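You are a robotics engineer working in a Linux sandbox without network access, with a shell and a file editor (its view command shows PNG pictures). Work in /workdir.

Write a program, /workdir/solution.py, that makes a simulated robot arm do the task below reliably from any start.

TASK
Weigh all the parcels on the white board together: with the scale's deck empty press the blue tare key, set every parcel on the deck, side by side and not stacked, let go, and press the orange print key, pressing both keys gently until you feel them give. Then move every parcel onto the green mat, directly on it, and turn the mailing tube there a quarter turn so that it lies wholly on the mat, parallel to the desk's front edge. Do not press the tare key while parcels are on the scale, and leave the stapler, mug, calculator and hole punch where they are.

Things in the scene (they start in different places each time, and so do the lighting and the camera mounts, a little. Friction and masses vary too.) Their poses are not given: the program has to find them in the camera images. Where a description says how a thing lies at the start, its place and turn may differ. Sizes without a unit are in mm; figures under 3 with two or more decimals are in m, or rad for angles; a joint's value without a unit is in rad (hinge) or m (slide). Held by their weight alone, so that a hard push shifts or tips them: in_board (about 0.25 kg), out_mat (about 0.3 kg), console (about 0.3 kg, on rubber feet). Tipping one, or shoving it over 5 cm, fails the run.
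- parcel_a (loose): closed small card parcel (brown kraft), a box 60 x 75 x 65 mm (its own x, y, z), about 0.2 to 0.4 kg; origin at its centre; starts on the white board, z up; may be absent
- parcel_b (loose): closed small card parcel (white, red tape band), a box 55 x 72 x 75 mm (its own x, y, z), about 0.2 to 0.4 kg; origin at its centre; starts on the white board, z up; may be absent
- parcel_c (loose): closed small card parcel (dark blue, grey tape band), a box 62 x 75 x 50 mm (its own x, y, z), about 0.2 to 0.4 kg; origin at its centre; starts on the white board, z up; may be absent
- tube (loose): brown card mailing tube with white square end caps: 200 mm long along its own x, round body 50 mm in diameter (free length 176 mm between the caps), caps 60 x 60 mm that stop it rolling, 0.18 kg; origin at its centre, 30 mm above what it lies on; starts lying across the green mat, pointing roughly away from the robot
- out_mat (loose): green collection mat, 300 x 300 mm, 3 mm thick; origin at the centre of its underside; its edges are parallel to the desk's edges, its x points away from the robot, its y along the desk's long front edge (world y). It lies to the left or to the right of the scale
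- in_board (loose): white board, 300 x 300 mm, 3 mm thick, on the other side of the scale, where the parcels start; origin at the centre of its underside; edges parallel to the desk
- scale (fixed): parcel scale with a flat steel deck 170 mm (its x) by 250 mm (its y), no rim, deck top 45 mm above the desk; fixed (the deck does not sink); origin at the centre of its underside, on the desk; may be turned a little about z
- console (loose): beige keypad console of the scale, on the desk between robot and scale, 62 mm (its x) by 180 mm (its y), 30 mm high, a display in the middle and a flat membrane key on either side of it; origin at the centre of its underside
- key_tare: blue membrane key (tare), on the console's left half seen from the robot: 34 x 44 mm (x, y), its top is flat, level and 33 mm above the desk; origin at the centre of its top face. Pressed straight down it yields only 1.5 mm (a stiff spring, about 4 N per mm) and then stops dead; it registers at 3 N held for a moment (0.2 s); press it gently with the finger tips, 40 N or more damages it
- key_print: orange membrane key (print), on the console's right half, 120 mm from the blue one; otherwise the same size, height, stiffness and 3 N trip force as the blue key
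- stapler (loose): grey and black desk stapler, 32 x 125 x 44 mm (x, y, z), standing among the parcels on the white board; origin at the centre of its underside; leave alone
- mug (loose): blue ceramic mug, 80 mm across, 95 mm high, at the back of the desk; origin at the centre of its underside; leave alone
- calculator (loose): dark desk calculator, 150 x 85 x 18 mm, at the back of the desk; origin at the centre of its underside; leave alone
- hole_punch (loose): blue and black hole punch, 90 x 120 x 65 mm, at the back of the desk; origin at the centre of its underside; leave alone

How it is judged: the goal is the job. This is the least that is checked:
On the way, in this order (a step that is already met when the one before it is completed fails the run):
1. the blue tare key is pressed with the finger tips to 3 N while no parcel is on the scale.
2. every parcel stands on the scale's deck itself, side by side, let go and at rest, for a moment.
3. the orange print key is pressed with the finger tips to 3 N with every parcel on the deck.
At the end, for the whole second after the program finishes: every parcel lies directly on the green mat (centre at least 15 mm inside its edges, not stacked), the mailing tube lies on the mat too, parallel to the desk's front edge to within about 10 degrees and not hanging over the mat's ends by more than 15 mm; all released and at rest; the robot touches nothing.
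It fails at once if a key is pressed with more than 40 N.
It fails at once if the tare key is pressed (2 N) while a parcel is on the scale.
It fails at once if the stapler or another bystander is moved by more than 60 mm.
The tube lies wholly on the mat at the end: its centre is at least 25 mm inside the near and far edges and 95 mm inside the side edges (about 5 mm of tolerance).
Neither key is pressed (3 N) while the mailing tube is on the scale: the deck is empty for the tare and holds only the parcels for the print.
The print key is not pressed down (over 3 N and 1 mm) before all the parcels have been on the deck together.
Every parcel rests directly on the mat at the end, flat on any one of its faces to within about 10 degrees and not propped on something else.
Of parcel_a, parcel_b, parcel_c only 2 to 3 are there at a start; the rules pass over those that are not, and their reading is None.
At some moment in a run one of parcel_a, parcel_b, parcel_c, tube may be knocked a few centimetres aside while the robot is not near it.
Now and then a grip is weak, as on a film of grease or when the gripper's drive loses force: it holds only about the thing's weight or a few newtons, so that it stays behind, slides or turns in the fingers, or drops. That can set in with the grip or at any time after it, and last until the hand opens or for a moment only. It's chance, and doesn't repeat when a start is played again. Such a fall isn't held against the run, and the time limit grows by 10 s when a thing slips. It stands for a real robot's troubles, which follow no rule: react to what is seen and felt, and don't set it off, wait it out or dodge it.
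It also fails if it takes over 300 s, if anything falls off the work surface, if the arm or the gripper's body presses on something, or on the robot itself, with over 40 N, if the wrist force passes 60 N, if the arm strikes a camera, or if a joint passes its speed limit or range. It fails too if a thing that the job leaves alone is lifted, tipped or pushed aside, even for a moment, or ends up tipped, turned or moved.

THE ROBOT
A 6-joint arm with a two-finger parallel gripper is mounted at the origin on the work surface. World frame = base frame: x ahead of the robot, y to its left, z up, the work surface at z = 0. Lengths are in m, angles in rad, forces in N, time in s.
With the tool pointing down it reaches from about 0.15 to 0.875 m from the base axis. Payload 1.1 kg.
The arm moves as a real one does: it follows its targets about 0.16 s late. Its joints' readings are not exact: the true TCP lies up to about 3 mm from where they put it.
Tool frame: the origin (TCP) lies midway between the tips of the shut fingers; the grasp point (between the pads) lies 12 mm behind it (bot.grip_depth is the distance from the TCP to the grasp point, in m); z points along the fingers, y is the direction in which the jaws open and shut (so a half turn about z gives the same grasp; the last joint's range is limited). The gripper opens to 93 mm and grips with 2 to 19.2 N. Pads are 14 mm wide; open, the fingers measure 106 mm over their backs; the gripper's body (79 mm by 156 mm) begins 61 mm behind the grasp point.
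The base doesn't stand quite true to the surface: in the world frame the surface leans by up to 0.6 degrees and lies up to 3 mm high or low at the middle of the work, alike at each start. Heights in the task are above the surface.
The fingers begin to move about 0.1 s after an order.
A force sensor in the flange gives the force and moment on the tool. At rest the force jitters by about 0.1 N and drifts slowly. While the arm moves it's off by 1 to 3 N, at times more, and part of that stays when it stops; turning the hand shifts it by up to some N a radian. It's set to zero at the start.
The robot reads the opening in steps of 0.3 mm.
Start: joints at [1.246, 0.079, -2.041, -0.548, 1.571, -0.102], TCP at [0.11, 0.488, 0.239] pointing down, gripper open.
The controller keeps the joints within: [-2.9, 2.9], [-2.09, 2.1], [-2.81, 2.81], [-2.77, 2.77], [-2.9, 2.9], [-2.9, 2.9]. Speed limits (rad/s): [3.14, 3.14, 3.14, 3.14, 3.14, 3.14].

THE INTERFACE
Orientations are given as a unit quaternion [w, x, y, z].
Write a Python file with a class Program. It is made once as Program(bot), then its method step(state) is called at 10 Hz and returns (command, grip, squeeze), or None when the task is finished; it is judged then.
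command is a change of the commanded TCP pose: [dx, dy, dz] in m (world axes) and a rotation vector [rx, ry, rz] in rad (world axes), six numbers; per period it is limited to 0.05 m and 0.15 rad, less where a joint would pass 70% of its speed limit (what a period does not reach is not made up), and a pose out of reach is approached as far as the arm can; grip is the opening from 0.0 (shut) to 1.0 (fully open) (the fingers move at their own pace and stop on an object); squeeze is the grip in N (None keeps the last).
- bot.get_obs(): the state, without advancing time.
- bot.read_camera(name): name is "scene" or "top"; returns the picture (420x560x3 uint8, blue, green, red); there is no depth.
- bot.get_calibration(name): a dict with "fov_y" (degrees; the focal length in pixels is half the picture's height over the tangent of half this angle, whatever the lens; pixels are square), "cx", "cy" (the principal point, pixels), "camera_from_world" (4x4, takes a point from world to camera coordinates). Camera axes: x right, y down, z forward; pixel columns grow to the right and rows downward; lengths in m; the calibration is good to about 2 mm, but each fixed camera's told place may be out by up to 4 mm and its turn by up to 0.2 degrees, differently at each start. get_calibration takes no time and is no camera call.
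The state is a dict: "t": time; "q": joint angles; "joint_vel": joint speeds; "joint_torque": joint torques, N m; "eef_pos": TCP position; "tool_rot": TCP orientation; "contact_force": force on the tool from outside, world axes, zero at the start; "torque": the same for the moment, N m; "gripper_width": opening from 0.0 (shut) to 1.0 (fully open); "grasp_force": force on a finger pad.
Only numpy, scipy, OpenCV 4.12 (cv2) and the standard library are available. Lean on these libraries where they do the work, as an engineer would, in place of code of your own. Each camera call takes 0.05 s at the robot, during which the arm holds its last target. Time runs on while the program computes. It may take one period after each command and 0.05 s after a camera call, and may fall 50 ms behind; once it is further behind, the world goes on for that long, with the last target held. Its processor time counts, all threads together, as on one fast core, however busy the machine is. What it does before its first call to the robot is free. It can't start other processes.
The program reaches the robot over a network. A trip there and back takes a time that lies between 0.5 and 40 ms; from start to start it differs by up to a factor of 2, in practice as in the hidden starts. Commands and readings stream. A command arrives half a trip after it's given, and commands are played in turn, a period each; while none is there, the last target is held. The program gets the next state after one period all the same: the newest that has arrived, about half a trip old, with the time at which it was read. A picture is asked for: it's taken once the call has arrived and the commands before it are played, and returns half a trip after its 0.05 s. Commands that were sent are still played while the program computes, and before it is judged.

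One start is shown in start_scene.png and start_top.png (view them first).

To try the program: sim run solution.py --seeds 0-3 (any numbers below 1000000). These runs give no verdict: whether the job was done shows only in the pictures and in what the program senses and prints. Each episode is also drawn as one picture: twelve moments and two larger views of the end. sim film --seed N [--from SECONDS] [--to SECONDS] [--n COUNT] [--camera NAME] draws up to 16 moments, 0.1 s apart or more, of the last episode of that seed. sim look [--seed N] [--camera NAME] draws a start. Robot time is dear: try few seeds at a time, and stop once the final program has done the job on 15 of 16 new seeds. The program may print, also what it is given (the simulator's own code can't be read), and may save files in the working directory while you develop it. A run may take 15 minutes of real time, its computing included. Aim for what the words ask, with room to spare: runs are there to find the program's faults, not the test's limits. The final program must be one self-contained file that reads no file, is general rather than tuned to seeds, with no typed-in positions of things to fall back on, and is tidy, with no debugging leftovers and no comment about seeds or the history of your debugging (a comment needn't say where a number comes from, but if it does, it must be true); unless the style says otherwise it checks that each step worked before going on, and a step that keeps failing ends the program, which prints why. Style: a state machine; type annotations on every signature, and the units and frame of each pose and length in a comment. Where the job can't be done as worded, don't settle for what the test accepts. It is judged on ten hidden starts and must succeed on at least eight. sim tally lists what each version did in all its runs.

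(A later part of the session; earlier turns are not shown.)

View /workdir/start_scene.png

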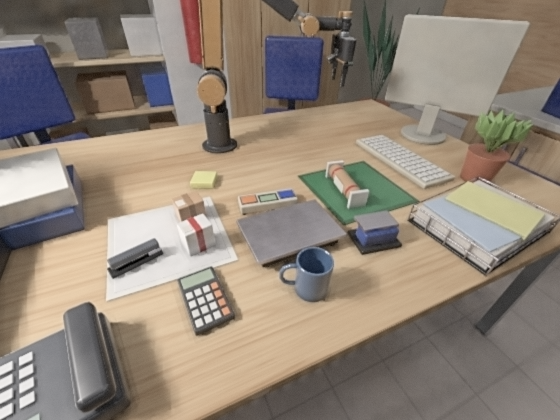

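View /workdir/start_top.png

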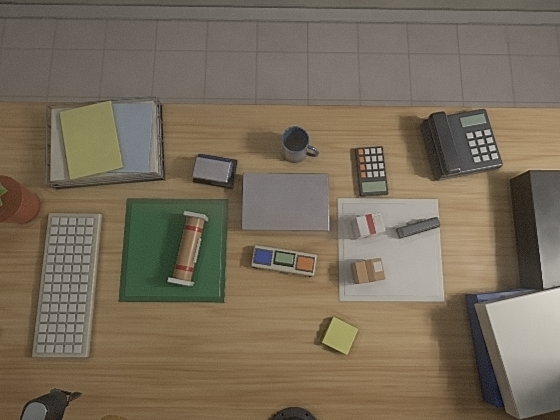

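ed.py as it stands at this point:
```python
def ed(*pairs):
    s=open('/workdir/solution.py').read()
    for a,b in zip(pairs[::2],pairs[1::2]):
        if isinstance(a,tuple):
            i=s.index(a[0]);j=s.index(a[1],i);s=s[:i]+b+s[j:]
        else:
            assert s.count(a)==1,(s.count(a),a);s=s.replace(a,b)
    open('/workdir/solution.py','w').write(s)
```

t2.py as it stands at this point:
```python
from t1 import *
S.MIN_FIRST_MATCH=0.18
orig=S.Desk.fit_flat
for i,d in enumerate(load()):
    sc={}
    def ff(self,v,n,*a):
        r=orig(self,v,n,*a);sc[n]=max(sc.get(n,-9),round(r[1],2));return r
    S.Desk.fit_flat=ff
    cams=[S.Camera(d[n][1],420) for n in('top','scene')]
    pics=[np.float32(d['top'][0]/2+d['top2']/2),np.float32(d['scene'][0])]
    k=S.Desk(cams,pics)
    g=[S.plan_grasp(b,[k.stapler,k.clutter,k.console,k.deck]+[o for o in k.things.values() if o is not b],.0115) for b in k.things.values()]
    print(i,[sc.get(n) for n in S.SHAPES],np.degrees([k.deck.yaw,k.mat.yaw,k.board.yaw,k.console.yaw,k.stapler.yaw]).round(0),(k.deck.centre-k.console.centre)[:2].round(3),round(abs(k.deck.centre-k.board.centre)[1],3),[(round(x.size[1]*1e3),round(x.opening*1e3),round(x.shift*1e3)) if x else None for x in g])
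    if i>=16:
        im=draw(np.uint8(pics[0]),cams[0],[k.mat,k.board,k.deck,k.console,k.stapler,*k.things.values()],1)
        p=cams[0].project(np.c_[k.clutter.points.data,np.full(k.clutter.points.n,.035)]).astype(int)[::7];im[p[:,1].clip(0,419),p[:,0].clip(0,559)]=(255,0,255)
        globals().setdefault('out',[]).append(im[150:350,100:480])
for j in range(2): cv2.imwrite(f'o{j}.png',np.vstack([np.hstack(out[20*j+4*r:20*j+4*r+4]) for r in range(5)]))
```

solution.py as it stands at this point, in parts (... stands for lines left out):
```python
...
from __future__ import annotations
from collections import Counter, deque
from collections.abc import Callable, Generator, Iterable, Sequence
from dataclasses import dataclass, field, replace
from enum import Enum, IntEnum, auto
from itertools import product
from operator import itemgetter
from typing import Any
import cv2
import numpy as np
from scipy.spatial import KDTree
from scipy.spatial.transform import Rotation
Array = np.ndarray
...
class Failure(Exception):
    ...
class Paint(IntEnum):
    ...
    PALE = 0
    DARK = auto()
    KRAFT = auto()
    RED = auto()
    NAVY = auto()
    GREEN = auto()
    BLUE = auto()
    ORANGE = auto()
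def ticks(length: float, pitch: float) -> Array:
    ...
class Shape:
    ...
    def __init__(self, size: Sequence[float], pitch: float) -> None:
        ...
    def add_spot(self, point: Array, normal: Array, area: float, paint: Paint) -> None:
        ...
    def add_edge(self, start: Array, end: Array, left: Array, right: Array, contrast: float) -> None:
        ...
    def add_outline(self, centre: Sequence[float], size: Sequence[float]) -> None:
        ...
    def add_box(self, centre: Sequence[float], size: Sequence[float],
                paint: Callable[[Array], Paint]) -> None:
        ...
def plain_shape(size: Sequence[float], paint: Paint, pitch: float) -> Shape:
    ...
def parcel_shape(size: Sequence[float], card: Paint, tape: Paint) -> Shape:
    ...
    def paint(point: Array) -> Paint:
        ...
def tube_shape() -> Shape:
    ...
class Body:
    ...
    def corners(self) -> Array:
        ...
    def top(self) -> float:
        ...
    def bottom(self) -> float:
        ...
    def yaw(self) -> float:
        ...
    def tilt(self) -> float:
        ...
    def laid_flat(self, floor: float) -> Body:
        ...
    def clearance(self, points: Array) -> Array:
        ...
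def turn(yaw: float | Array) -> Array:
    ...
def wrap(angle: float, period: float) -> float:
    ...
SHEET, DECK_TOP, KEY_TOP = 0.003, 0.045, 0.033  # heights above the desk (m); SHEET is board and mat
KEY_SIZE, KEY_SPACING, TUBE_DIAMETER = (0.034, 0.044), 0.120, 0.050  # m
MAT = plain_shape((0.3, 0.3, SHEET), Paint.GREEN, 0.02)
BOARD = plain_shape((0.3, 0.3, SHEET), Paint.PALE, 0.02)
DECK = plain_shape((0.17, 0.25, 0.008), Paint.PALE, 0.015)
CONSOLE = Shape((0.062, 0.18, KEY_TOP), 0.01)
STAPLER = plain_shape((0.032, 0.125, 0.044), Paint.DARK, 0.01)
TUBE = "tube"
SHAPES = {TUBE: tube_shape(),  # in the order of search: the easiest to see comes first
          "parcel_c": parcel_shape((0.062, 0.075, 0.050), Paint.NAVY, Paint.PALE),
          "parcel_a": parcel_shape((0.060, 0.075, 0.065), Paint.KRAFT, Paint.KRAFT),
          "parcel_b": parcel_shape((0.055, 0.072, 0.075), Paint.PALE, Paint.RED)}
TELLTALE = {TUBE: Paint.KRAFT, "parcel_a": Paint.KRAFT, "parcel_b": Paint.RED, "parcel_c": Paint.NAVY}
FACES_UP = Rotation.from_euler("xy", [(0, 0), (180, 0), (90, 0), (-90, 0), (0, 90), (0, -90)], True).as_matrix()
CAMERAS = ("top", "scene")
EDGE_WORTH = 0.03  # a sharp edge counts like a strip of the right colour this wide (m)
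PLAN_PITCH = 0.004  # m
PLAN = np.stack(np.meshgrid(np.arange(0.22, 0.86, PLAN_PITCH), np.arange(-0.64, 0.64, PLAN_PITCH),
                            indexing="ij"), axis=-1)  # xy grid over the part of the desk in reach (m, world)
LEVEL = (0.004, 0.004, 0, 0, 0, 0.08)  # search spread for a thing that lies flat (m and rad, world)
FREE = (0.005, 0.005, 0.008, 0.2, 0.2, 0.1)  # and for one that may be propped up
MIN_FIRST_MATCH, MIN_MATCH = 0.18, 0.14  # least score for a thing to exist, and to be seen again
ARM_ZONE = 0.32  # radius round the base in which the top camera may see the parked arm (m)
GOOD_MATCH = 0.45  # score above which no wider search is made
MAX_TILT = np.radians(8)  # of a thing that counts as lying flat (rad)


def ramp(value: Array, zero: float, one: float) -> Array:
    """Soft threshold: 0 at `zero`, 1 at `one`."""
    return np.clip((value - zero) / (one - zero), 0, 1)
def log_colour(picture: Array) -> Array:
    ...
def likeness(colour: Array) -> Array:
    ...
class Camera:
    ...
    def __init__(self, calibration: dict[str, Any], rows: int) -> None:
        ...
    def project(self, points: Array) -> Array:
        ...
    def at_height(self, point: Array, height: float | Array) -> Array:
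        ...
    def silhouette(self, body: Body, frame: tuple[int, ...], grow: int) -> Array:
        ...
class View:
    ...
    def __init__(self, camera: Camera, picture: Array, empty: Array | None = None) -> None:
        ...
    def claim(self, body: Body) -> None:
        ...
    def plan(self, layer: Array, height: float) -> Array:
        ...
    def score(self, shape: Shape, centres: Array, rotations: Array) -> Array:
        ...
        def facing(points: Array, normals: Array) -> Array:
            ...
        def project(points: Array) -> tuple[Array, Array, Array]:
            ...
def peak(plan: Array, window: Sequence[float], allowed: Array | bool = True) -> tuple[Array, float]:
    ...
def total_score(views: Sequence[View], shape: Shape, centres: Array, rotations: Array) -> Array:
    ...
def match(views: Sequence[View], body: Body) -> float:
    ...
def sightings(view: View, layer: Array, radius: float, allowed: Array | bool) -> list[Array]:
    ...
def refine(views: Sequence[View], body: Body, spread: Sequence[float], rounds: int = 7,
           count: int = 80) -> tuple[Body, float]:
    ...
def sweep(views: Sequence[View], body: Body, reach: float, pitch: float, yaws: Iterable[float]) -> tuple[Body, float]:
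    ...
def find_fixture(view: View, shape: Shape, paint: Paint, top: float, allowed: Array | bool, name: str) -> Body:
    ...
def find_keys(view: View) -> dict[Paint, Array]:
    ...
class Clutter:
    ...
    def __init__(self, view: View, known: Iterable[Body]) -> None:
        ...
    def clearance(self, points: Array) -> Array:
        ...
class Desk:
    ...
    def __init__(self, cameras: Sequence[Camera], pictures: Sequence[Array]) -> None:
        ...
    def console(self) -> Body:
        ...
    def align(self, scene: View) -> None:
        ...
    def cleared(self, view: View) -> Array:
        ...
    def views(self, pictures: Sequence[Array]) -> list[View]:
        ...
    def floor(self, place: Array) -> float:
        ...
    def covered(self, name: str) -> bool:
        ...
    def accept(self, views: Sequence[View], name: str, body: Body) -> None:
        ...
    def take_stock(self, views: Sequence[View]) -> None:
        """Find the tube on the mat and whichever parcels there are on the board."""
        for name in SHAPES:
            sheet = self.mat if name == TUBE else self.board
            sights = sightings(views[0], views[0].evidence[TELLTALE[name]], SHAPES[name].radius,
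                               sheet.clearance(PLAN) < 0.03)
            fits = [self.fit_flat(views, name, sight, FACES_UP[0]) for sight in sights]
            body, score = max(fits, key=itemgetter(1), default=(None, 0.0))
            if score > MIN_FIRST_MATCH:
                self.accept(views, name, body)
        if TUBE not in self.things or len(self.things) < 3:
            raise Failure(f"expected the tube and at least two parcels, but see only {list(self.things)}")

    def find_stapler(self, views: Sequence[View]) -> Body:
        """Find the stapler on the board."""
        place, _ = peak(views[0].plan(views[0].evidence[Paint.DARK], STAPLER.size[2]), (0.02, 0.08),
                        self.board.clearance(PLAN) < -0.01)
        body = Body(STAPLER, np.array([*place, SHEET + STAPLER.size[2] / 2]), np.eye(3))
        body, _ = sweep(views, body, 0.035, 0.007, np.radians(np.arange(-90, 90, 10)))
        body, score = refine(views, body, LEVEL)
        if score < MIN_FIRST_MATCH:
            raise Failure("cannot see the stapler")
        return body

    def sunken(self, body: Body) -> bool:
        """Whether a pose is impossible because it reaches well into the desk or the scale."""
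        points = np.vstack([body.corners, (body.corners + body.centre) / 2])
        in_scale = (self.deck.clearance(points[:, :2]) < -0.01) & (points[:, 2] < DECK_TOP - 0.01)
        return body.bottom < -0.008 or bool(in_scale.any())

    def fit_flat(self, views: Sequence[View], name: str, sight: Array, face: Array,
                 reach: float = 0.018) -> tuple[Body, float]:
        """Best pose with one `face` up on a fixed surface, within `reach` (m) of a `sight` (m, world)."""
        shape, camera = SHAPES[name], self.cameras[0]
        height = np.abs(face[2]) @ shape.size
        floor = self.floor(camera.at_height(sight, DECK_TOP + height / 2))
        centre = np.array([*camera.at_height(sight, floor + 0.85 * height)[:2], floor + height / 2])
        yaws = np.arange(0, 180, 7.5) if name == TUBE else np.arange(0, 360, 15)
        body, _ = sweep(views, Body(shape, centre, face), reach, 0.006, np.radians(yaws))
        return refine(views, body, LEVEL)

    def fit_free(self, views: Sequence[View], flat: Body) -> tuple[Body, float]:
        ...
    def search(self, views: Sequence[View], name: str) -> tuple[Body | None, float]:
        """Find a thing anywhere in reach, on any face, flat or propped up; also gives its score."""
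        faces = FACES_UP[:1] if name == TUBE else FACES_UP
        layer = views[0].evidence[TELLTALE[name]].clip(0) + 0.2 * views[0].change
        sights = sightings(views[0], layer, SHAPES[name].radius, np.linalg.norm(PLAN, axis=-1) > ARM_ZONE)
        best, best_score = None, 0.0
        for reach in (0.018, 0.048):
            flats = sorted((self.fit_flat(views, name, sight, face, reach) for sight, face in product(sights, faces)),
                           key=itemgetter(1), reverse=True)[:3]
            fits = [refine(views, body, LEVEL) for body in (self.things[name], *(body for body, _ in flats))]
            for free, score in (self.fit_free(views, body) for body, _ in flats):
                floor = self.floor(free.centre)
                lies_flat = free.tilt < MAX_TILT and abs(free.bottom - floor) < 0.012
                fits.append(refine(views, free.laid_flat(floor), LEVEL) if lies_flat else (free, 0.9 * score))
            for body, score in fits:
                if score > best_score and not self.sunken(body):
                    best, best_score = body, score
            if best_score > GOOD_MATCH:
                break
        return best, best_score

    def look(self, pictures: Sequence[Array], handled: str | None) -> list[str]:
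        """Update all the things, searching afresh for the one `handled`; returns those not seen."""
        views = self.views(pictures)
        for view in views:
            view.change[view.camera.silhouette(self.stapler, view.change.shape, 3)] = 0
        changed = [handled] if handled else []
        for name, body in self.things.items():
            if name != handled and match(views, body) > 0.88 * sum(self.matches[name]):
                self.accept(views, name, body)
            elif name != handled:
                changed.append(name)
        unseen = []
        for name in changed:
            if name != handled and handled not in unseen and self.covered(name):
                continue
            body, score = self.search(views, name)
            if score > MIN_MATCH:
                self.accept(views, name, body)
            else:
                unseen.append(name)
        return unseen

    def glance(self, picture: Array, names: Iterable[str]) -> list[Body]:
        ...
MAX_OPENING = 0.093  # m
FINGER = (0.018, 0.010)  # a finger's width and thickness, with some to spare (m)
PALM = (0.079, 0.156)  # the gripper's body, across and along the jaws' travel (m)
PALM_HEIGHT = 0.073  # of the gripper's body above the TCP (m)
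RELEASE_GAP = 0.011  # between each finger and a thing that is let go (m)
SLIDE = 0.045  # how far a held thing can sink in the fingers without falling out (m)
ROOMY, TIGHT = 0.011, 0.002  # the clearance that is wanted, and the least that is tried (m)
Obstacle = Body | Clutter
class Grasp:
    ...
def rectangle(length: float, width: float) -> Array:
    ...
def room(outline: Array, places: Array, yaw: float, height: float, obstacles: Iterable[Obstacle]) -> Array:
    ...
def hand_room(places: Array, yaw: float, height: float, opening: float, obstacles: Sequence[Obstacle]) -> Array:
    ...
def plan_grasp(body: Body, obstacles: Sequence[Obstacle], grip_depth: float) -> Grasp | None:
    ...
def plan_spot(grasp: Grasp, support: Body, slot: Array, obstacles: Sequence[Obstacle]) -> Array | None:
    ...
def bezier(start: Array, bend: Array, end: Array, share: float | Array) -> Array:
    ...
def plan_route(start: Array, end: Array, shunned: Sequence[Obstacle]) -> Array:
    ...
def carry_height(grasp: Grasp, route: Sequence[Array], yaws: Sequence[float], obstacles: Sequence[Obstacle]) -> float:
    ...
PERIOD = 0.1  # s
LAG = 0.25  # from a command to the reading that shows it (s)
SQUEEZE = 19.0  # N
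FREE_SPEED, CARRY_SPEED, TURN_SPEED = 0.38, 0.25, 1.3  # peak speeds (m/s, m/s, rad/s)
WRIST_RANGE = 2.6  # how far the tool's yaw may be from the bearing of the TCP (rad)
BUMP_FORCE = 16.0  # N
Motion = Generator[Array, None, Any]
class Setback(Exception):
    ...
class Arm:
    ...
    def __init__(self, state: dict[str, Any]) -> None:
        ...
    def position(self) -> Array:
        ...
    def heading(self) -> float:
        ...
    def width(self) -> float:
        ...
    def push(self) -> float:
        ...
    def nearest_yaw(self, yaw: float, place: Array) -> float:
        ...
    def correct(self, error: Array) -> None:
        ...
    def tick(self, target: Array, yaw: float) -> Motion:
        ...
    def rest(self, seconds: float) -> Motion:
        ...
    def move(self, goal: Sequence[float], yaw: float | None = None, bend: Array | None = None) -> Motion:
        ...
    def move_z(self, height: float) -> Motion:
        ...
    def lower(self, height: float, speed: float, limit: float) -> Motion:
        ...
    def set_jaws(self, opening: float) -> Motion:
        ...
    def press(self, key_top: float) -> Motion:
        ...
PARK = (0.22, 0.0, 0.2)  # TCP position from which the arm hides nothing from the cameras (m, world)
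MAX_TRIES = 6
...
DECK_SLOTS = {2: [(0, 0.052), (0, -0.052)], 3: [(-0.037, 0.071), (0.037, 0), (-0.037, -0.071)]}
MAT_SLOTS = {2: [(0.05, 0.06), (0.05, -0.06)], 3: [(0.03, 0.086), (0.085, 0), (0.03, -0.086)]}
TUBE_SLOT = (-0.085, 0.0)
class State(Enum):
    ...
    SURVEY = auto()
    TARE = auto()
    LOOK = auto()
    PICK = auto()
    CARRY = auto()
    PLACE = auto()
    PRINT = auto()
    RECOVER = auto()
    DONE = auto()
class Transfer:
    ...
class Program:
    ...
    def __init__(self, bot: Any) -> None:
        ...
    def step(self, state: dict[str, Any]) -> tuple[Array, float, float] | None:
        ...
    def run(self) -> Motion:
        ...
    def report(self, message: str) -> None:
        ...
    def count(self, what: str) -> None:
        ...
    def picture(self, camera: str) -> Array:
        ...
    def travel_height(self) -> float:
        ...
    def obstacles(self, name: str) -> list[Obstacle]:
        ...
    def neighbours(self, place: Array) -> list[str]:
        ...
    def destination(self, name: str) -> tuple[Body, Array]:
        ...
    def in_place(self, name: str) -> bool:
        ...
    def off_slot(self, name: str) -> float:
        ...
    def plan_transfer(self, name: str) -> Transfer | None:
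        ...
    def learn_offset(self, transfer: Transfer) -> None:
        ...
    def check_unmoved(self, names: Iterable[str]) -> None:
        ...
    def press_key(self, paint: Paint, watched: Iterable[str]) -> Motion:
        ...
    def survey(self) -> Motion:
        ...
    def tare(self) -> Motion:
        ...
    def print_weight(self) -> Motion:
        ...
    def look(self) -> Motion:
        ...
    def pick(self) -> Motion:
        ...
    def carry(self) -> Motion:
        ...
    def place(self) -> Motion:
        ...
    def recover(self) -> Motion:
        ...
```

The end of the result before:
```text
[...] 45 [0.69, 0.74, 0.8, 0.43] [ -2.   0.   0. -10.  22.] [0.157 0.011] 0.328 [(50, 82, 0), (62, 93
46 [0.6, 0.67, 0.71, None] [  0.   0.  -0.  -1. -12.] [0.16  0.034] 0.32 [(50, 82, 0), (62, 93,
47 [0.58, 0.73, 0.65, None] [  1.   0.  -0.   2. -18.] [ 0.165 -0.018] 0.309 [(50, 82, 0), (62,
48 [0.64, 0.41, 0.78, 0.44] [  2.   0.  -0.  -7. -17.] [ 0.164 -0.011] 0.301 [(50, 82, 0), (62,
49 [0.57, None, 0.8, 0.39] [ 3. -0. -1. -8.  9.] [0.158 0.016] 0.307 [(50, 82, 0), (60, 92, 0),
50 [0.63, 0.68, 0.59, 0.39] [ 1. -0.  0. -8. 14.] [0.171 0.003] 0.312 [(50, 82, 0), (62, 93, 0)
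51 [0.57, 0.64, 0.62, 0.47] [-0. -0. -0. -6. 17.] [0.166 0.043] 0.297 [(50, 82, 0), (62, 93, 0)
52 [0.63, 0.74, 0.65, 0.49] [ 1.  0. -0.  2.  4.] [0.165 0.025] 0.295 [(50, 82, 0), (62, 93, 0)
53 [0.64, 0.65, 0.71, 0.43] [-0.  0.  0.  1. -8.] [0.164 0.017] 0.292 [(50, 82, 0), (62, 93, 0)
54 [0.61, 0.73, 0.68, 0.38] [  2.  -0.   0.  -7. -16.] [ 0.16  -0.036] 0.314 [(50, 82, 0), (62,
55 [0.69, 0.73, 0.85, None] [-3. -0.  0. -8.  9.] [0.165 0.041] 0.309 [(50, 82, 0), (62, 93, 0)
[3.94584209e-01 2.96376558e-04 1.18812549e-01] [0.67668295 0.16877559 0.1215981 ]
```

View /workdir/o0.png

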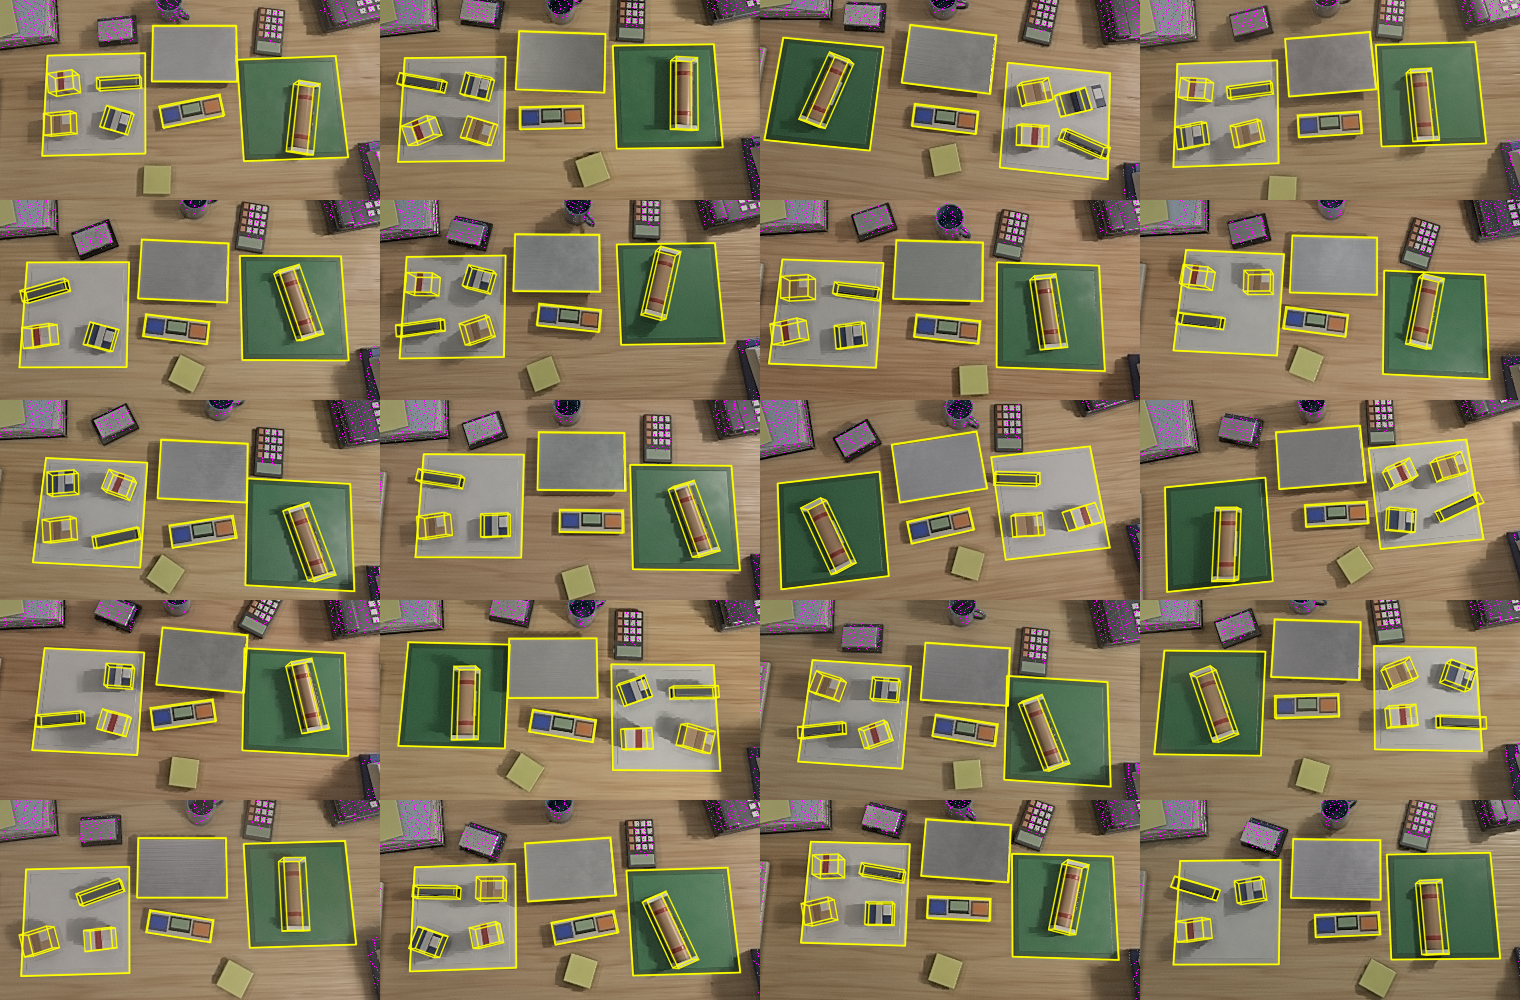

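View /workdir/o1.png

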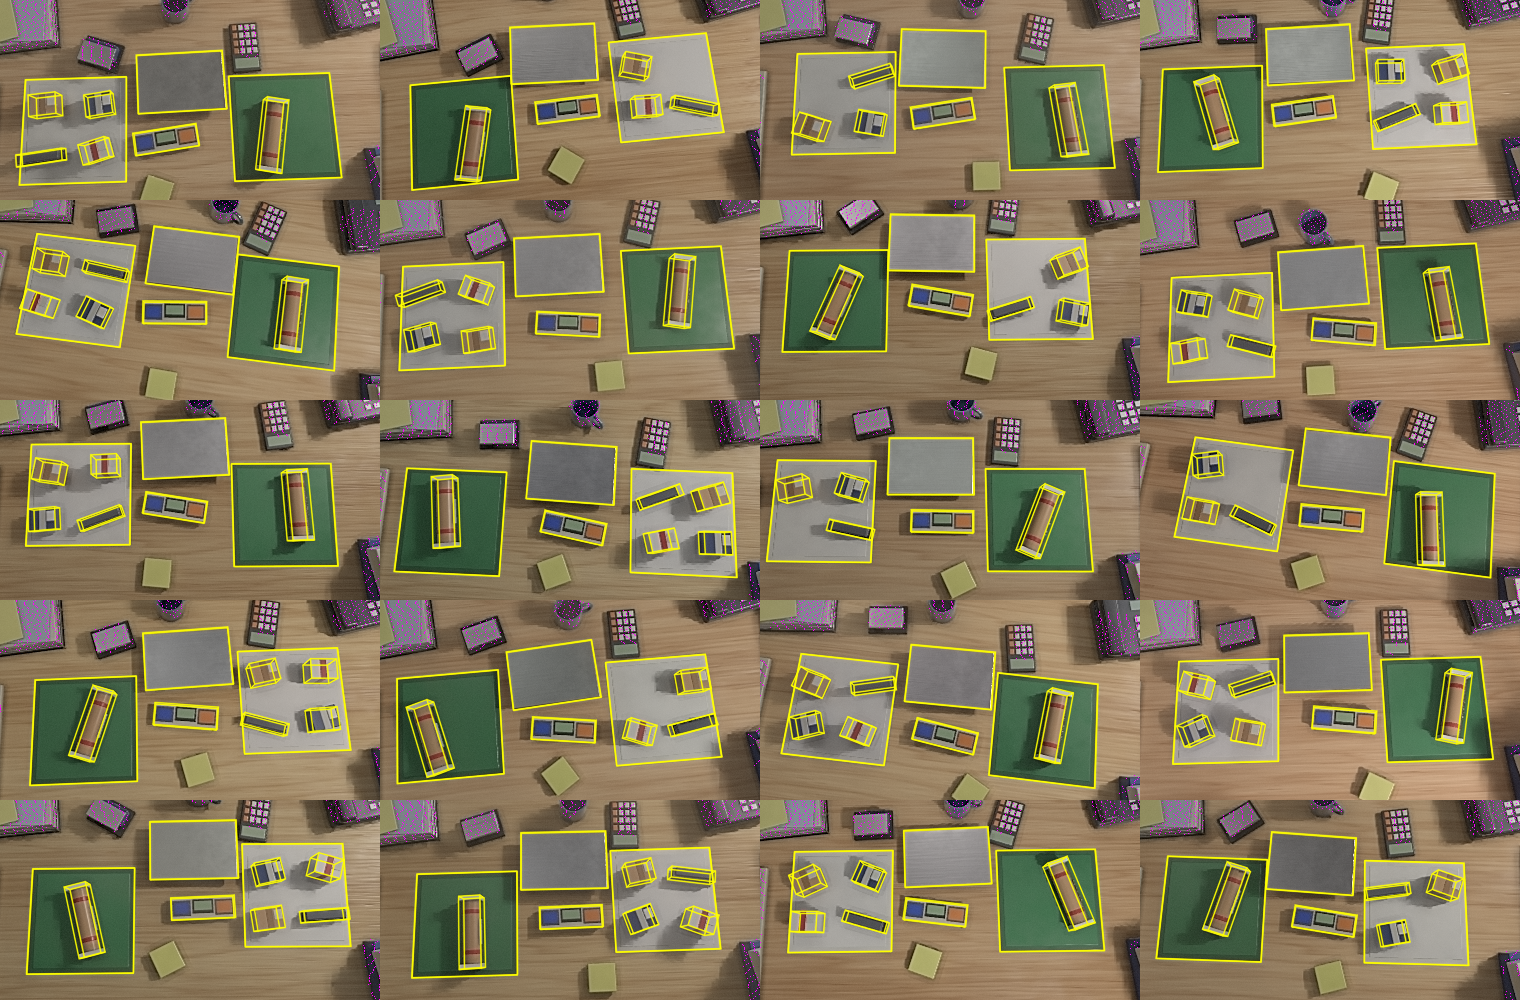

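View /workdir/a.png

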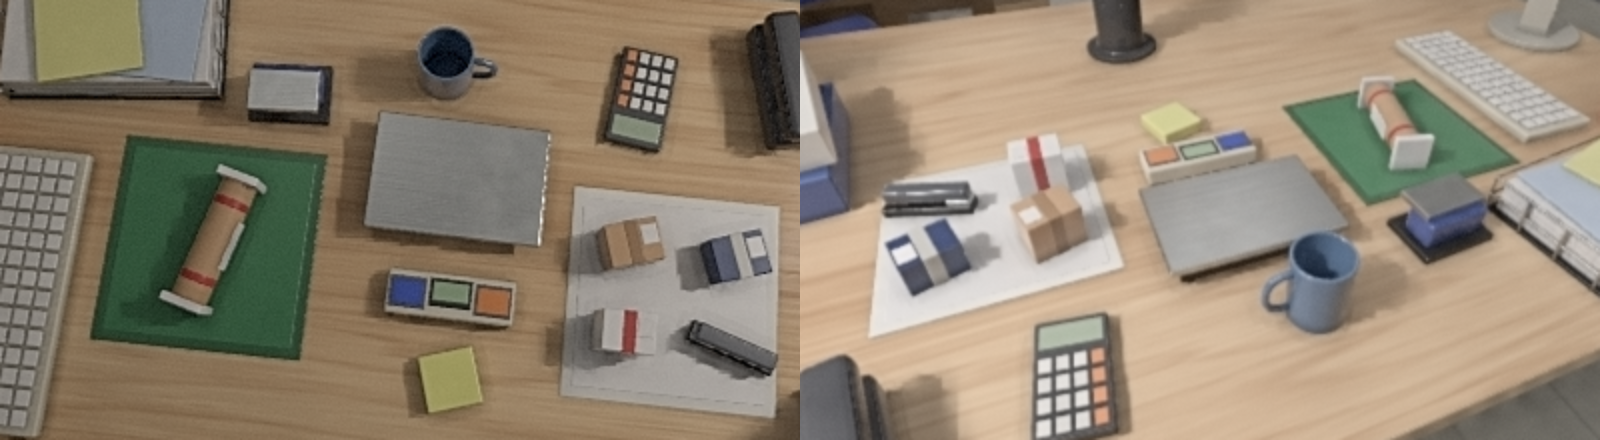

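```bash
cd /workdir; python3 - <<'E'
from ed import ed
ed('''face: Array,
                 reach: float = 0.018) ->''','''face: Array,
                 reach: float) ->''',
'self.fit_flat(views, name, sight, FACES_UP[0]) for','self.fit_flat(views, name, sight, FACES_UP[0], WIDE_REACH) for',
'for reach in (0.018, 0.048):','for reach in (NEAR_REACH, WIDE_REACH):',
'GOOD_MATCH = 0.45  # score above which no wider search is made','GOOD_MATCH = 0.55  # score above which no wider search is made\nNEAR_REACH, WIDE_REACH = 0.024, 0.048  # of the search round a blob of the right colour (m)',
'MIN_FIRST_MATCH, MIN_MATCH = 0.18, 0.14  # least score for a thing to exist, and to be seen again','MIN_MATCH = 0.17  # least score at which a thing counts as seen',
'if score > MIN_FIRST_MATCH:','if score > MIN_MATCH:','if score < MIN_FIRST_MATCH:','if score < MIN_MATCH:')
E
python3 t2.py | awk -F']' '{print $1}' | paste - - - -; python3 rp.py df20 2054 2b0d d326 | cut -c1-130
```

View /workdir/o1.png

```text
0 [0.57, 0.72, 0.62, 0.49	1 [0.58, 0.67, 0.59, 0.41	2 [0.58, 0.75, 0.05, 0.34	3 [0.62, 0.73, 0.76, 0.4
4 [0.59, 0.69, 0.75, None	5 [0.56, 0.7, 0.62, 0.4	6 [0.66, 0.76, 0.76, 0.34	7 [0.63, 0.72, 0.78, None
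8 [0.59, 0.54, 0.8, 0.41	9 [0.59, 0.78, 0.69, None	10 [0.62, 0.56, 0.7, 0.3	11 [0.53, 0.8, 0.02, 0.41
12 [0.58, 0.65, 0.75, 0.37	13 [0.63, 0.75, 0.69, None	14 [0.56, 0.61, 0.65, 0.45	15 [0.54, 0.63, 0.67, 0.5
16 [0.59, 0.7, 0.65, 0.39	17 [0.56, 0.7, 0.67, 0.46	18 [0.67, 0.74, 0.78, 0.3	19 [0.61, 0.62, 0.65, 0.36
20 [0.6, 0.75, 0.05, 0.37	21 [0.67, 0.81, 0.68, 0.41	22 [0.57, 0.74, 0.68, 0.34	23 [0.57, None, 0.75, 0.37
24 [0.56, 0.81, 0.71, 0.44	25 [0.62, 0.81, 0.65, None	26 [0.6, None, 0.74, 0.38	27 [0.64, 0.67, 0.83, 0.44
28 [0.6, 0.76, 0.04, 0.4	29 [0.61, 0.76, 0.76, 0.4	30 [0.63, 0.76, 0.64, 0.47	31 [0.61, 0.76, 0.75, 0.3
32 [0.53, None, 0.65, 0.37	33 [0.61, 0.58, 0.72, 0.43	34 [0.58, 0.72, 0.64, 0.47	35 [0.59, 0.76, None, 0.37
36 [0.61, 0.72, 0.64, 0.49	37 [0.59, None, 0.79, 0.34	38 [0.54, 0.7, 0.62, None	39 [0.62, 0.77, 0.82, 0.37
40 [0.58, 0.75, 0.68, 0.37	41 [0.54, 0.72, 0.65, 0.45	42 [0.65, 0.66, 0.76, None	43 [0.53, 0.6, 0.71, 0.36
44 [0.66, 0.7, 0.61, 0.36	45 [0.69, 0.74, 0.8, 0.43	46 [0.6, 0.67, 0.71, None	47 [0.58, 0.73, 0.65, None
48 [0.64, 0.61, 0.78, 0.44	49 [0.57, None, 0.8, 0.39	50 [0.63, 0.68, 0.59, 0.39	51 [0.57, 0.64, 0.62, 0.47
52 [0.63, 0.74, 0.65, 0.49	53 [0.64, 0.65, 0.71, 0.43	54 [0.61, 0.73, 0.68, 0.38	55 [0.69, 0.73, 0.85, None
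df20 29 0.5s parcel_c  [0.571 0.264 0.04 ] bot 3 tilt 0 [ 0.  1. -0.] [0.38 0.34] *
df20 46 0.8s tube  [ 0.467 -0.181  0.033] bot 3 tilt 0 [0. 0. 1.] [0.36 0.21] 
df20 46 0.8s parcel_c  [0.575 0.281 0.034] bot 3 tilt 0 [ 1. -0.  0.] [0.32 0.37] *
df20 63 0.4s parcel_c  [0.559 0.271 0.04 ] bot 3 tilt 0 [ 0.  1. -0.] [0.34 0.37] *
df20 79 0.6s parcel_c  [0.591 0.286 0.034] bot 3 tilt 0 [1. 0. 0.] [0.3  0.35] *
df20 95 0.6s parcel_c  [0.581 0.268 0.04 ] bot 3 tilt 0 [ 0. -1.  0.] [0.33 0.34] *
df20 112 0.7s parcel_c  [0.598 0.275 0.034] bot 3 tilt 0 [ 1. -0.  0.] [0.28 0.37] *
2054 28 1.6s parcel_a  [ 0.574 -0.169  0.041] bot 3 tilt 0 [0. 1. 0.] [0.27 0.36] *
2054 28 1.6s parcel_b  [ 0.466 -0.202  0.04 ] bot 3 tilt 0 [0. 0. 1.] [0.14 0.14] *
2054 46 0.5s parcel_a  [0.576 0.108 0.082] bot 45 tilt 0 [0. 1. 0.] [0.27 0.32] *
2054 62 2.3s parcel_b  [ 0.558 -0.172  0.039] bot 3 tilt 0 [0. 1. 0.] [0.11 0.18] *
2054 74 2.3s parcel_b  [ 0.556 -0.173  0.039] bot 3 tilt 0 [ 0. -1.  0.] [0.12 0.18] *
2054 92 1.1s parcel_b  [ 0.581 -0.159  0.04 ] bot 3 tilt 0 [ 0. -0.  1.] [0.17 0.24] 
2054 109 1.6s parcel_a  [0.575 0.108 0.082] bot 45 tilt 0 [0. 1. 0.] [0.29 0.24] *
2054 109 1.6s parcel_b  [0.649 0.042 0.082] bot 45 tilt 0 [0. 0. 1.] [0.28 0.41] 
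2054 127 0.5s parcel_c  [ 0.576 -0.031  0.07 ] bot 45 tilt 0 [0. 0. 1.] [0.35 0.2 ] 
2054 156 0.2s tube  [0.408 0.324 0.033] bot 3 tilt 0 [0. 0. 1.] [0.33 0.26] 
2054 174 1.1s parcel_a  [0.524 0.403 0.04 ] bot 3 tilt 0 [-0. -1. -0.] [0.32 0.2 ] *
2054 190 0.5s parcel_b  [0.542 0.419 0.119] bot 80 tilt 1 [ 0. -0.  1.] [0.35 0.34] *
2054 206 0.5s parcel_b  [0.515 0.415 0.119] bot 81 tilt 1 [ 0. -0.  1.] [0.36 0.34] *
2054 222 1.6s parcel_a  [0.521 0.391 0.071] bot 29 tilt 8 [-0.   1.  -0.1] [0.36 0.15] *
2054 222 1.6s parcel_b  [0.576 0.323 0.04 ] bot 3 tilt 0 [-0.  0.  1.] [0.34 0.45] 
2054 239 0.5s parcel_c  [0.519 0.234 0.028] bot 3 tilt 0 [0. 0. 1.] [0.33 0.28] 
2b0d 29 1.1s tube  [ 0.519 -0.245  0.033] bot 3 tilt 0 [-0. -0.  1.] [0.37 0.26] 
2b0d 29 1.1s parcel_a  [0.645 0.269 0.041] bot 3 tilt 0 [0. 1. 0.] [0.3 0.4] *
2b0d 47 0.5s parcel_a  [0.605 0.246 0.033] bot 3 tilt 0 [1. 0. 0.] [0.36 0.42] *
2b0d 65 0.6s parcel_a  [0.633 0.005 0.075] bot 45 tilt 0 [1. 0. 0.] [0.31 0.38] *
2b0d 83 0.7s parcel_c  [0.625 0.    0.13 ] bot 103 tilt 3 [-0. -0.  1.] [0.41 0.3 ] *
2b0d 96 2.5s parcel_a  [0.638 0.001 0.075] bot 45 tilt 0 [1. 0. 0.] [0.05 0.16] *
2b0d 101 2.5s parcel_a  [0.638 0.001 0.075] bot 45 tilt 0 [1. 0. 0.] [0.05 0.16] *
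2b0d 105 2.5s parcel_a  [0.638 0.001 0.075] bot 45 tilt 0 [1. 0. 0.] [0.04 0.17] *
2b0d 110 2.6s parcel_a  [0.638 0.001 0.075] bot 45 tilt 0 [1. 0. 0.] [0.04 0.17] *
2b0d 113 2.7s parcel_a  [0.638 0.001 0.075] bot 45 tilt 0 [1. 0. 0.] [0.04 0.17] *
2b0d 117 2.6s parcel_a  [0.638 0.001 0.075] bot 45 tilt 0 [1. 0. 0.] [0.04 0.17] *
2b0d 122 2.6s parcel_a  [0.638 0.001 0.075] bot 45 tilt 0 [ 1. -0.  0.] [0.04 0.17] *
d326 12 1.7s parcel_c  [0.553 0.45  0.028] bot 3 tilt 0 [-0.  0.  1.] [0.4  0.28] 
d326 12 1.7s parcel_b  [0.414 0.292 0.04 ] bot 3 tilt 0 [ 0. -0. -1.] [0.14 0.21] *
d326 31 0.9s parcel_b  [0.712 0.288 0.044] bot -2 tilt 26 [-0.4  0.9  0. ] [0.43 0.2 ] *
d326 50 0.5s parcel_b  [0.678 0.234 0.038] bot 0 tilt 0 [ 0.  0. -1.] [0.38 0.28] *
d326 60 0.5s parcel_b  [0.678 0.233 0.038] bot 0 tilt 0 [ 0.  0. -1.] [0.39 0.28] *
d326 77 1.7s parcel_b  [0.579 0.198 0.084] bot 47 tilt 0 [ 0.  0. -1.] [0.29 0.28] 
d326 93 0.7s parcel_b  [0.577 0.206 0.084] bot 47 tilt 0 [ 0.  0. -1.] [0.29 0.28] 
d326 108 1.8s parcel_b  [0.558 0.208 0.085] bot 47 tilt 1 [-0.  0.  1.] [0.28 0.26] 
32 tiles
```

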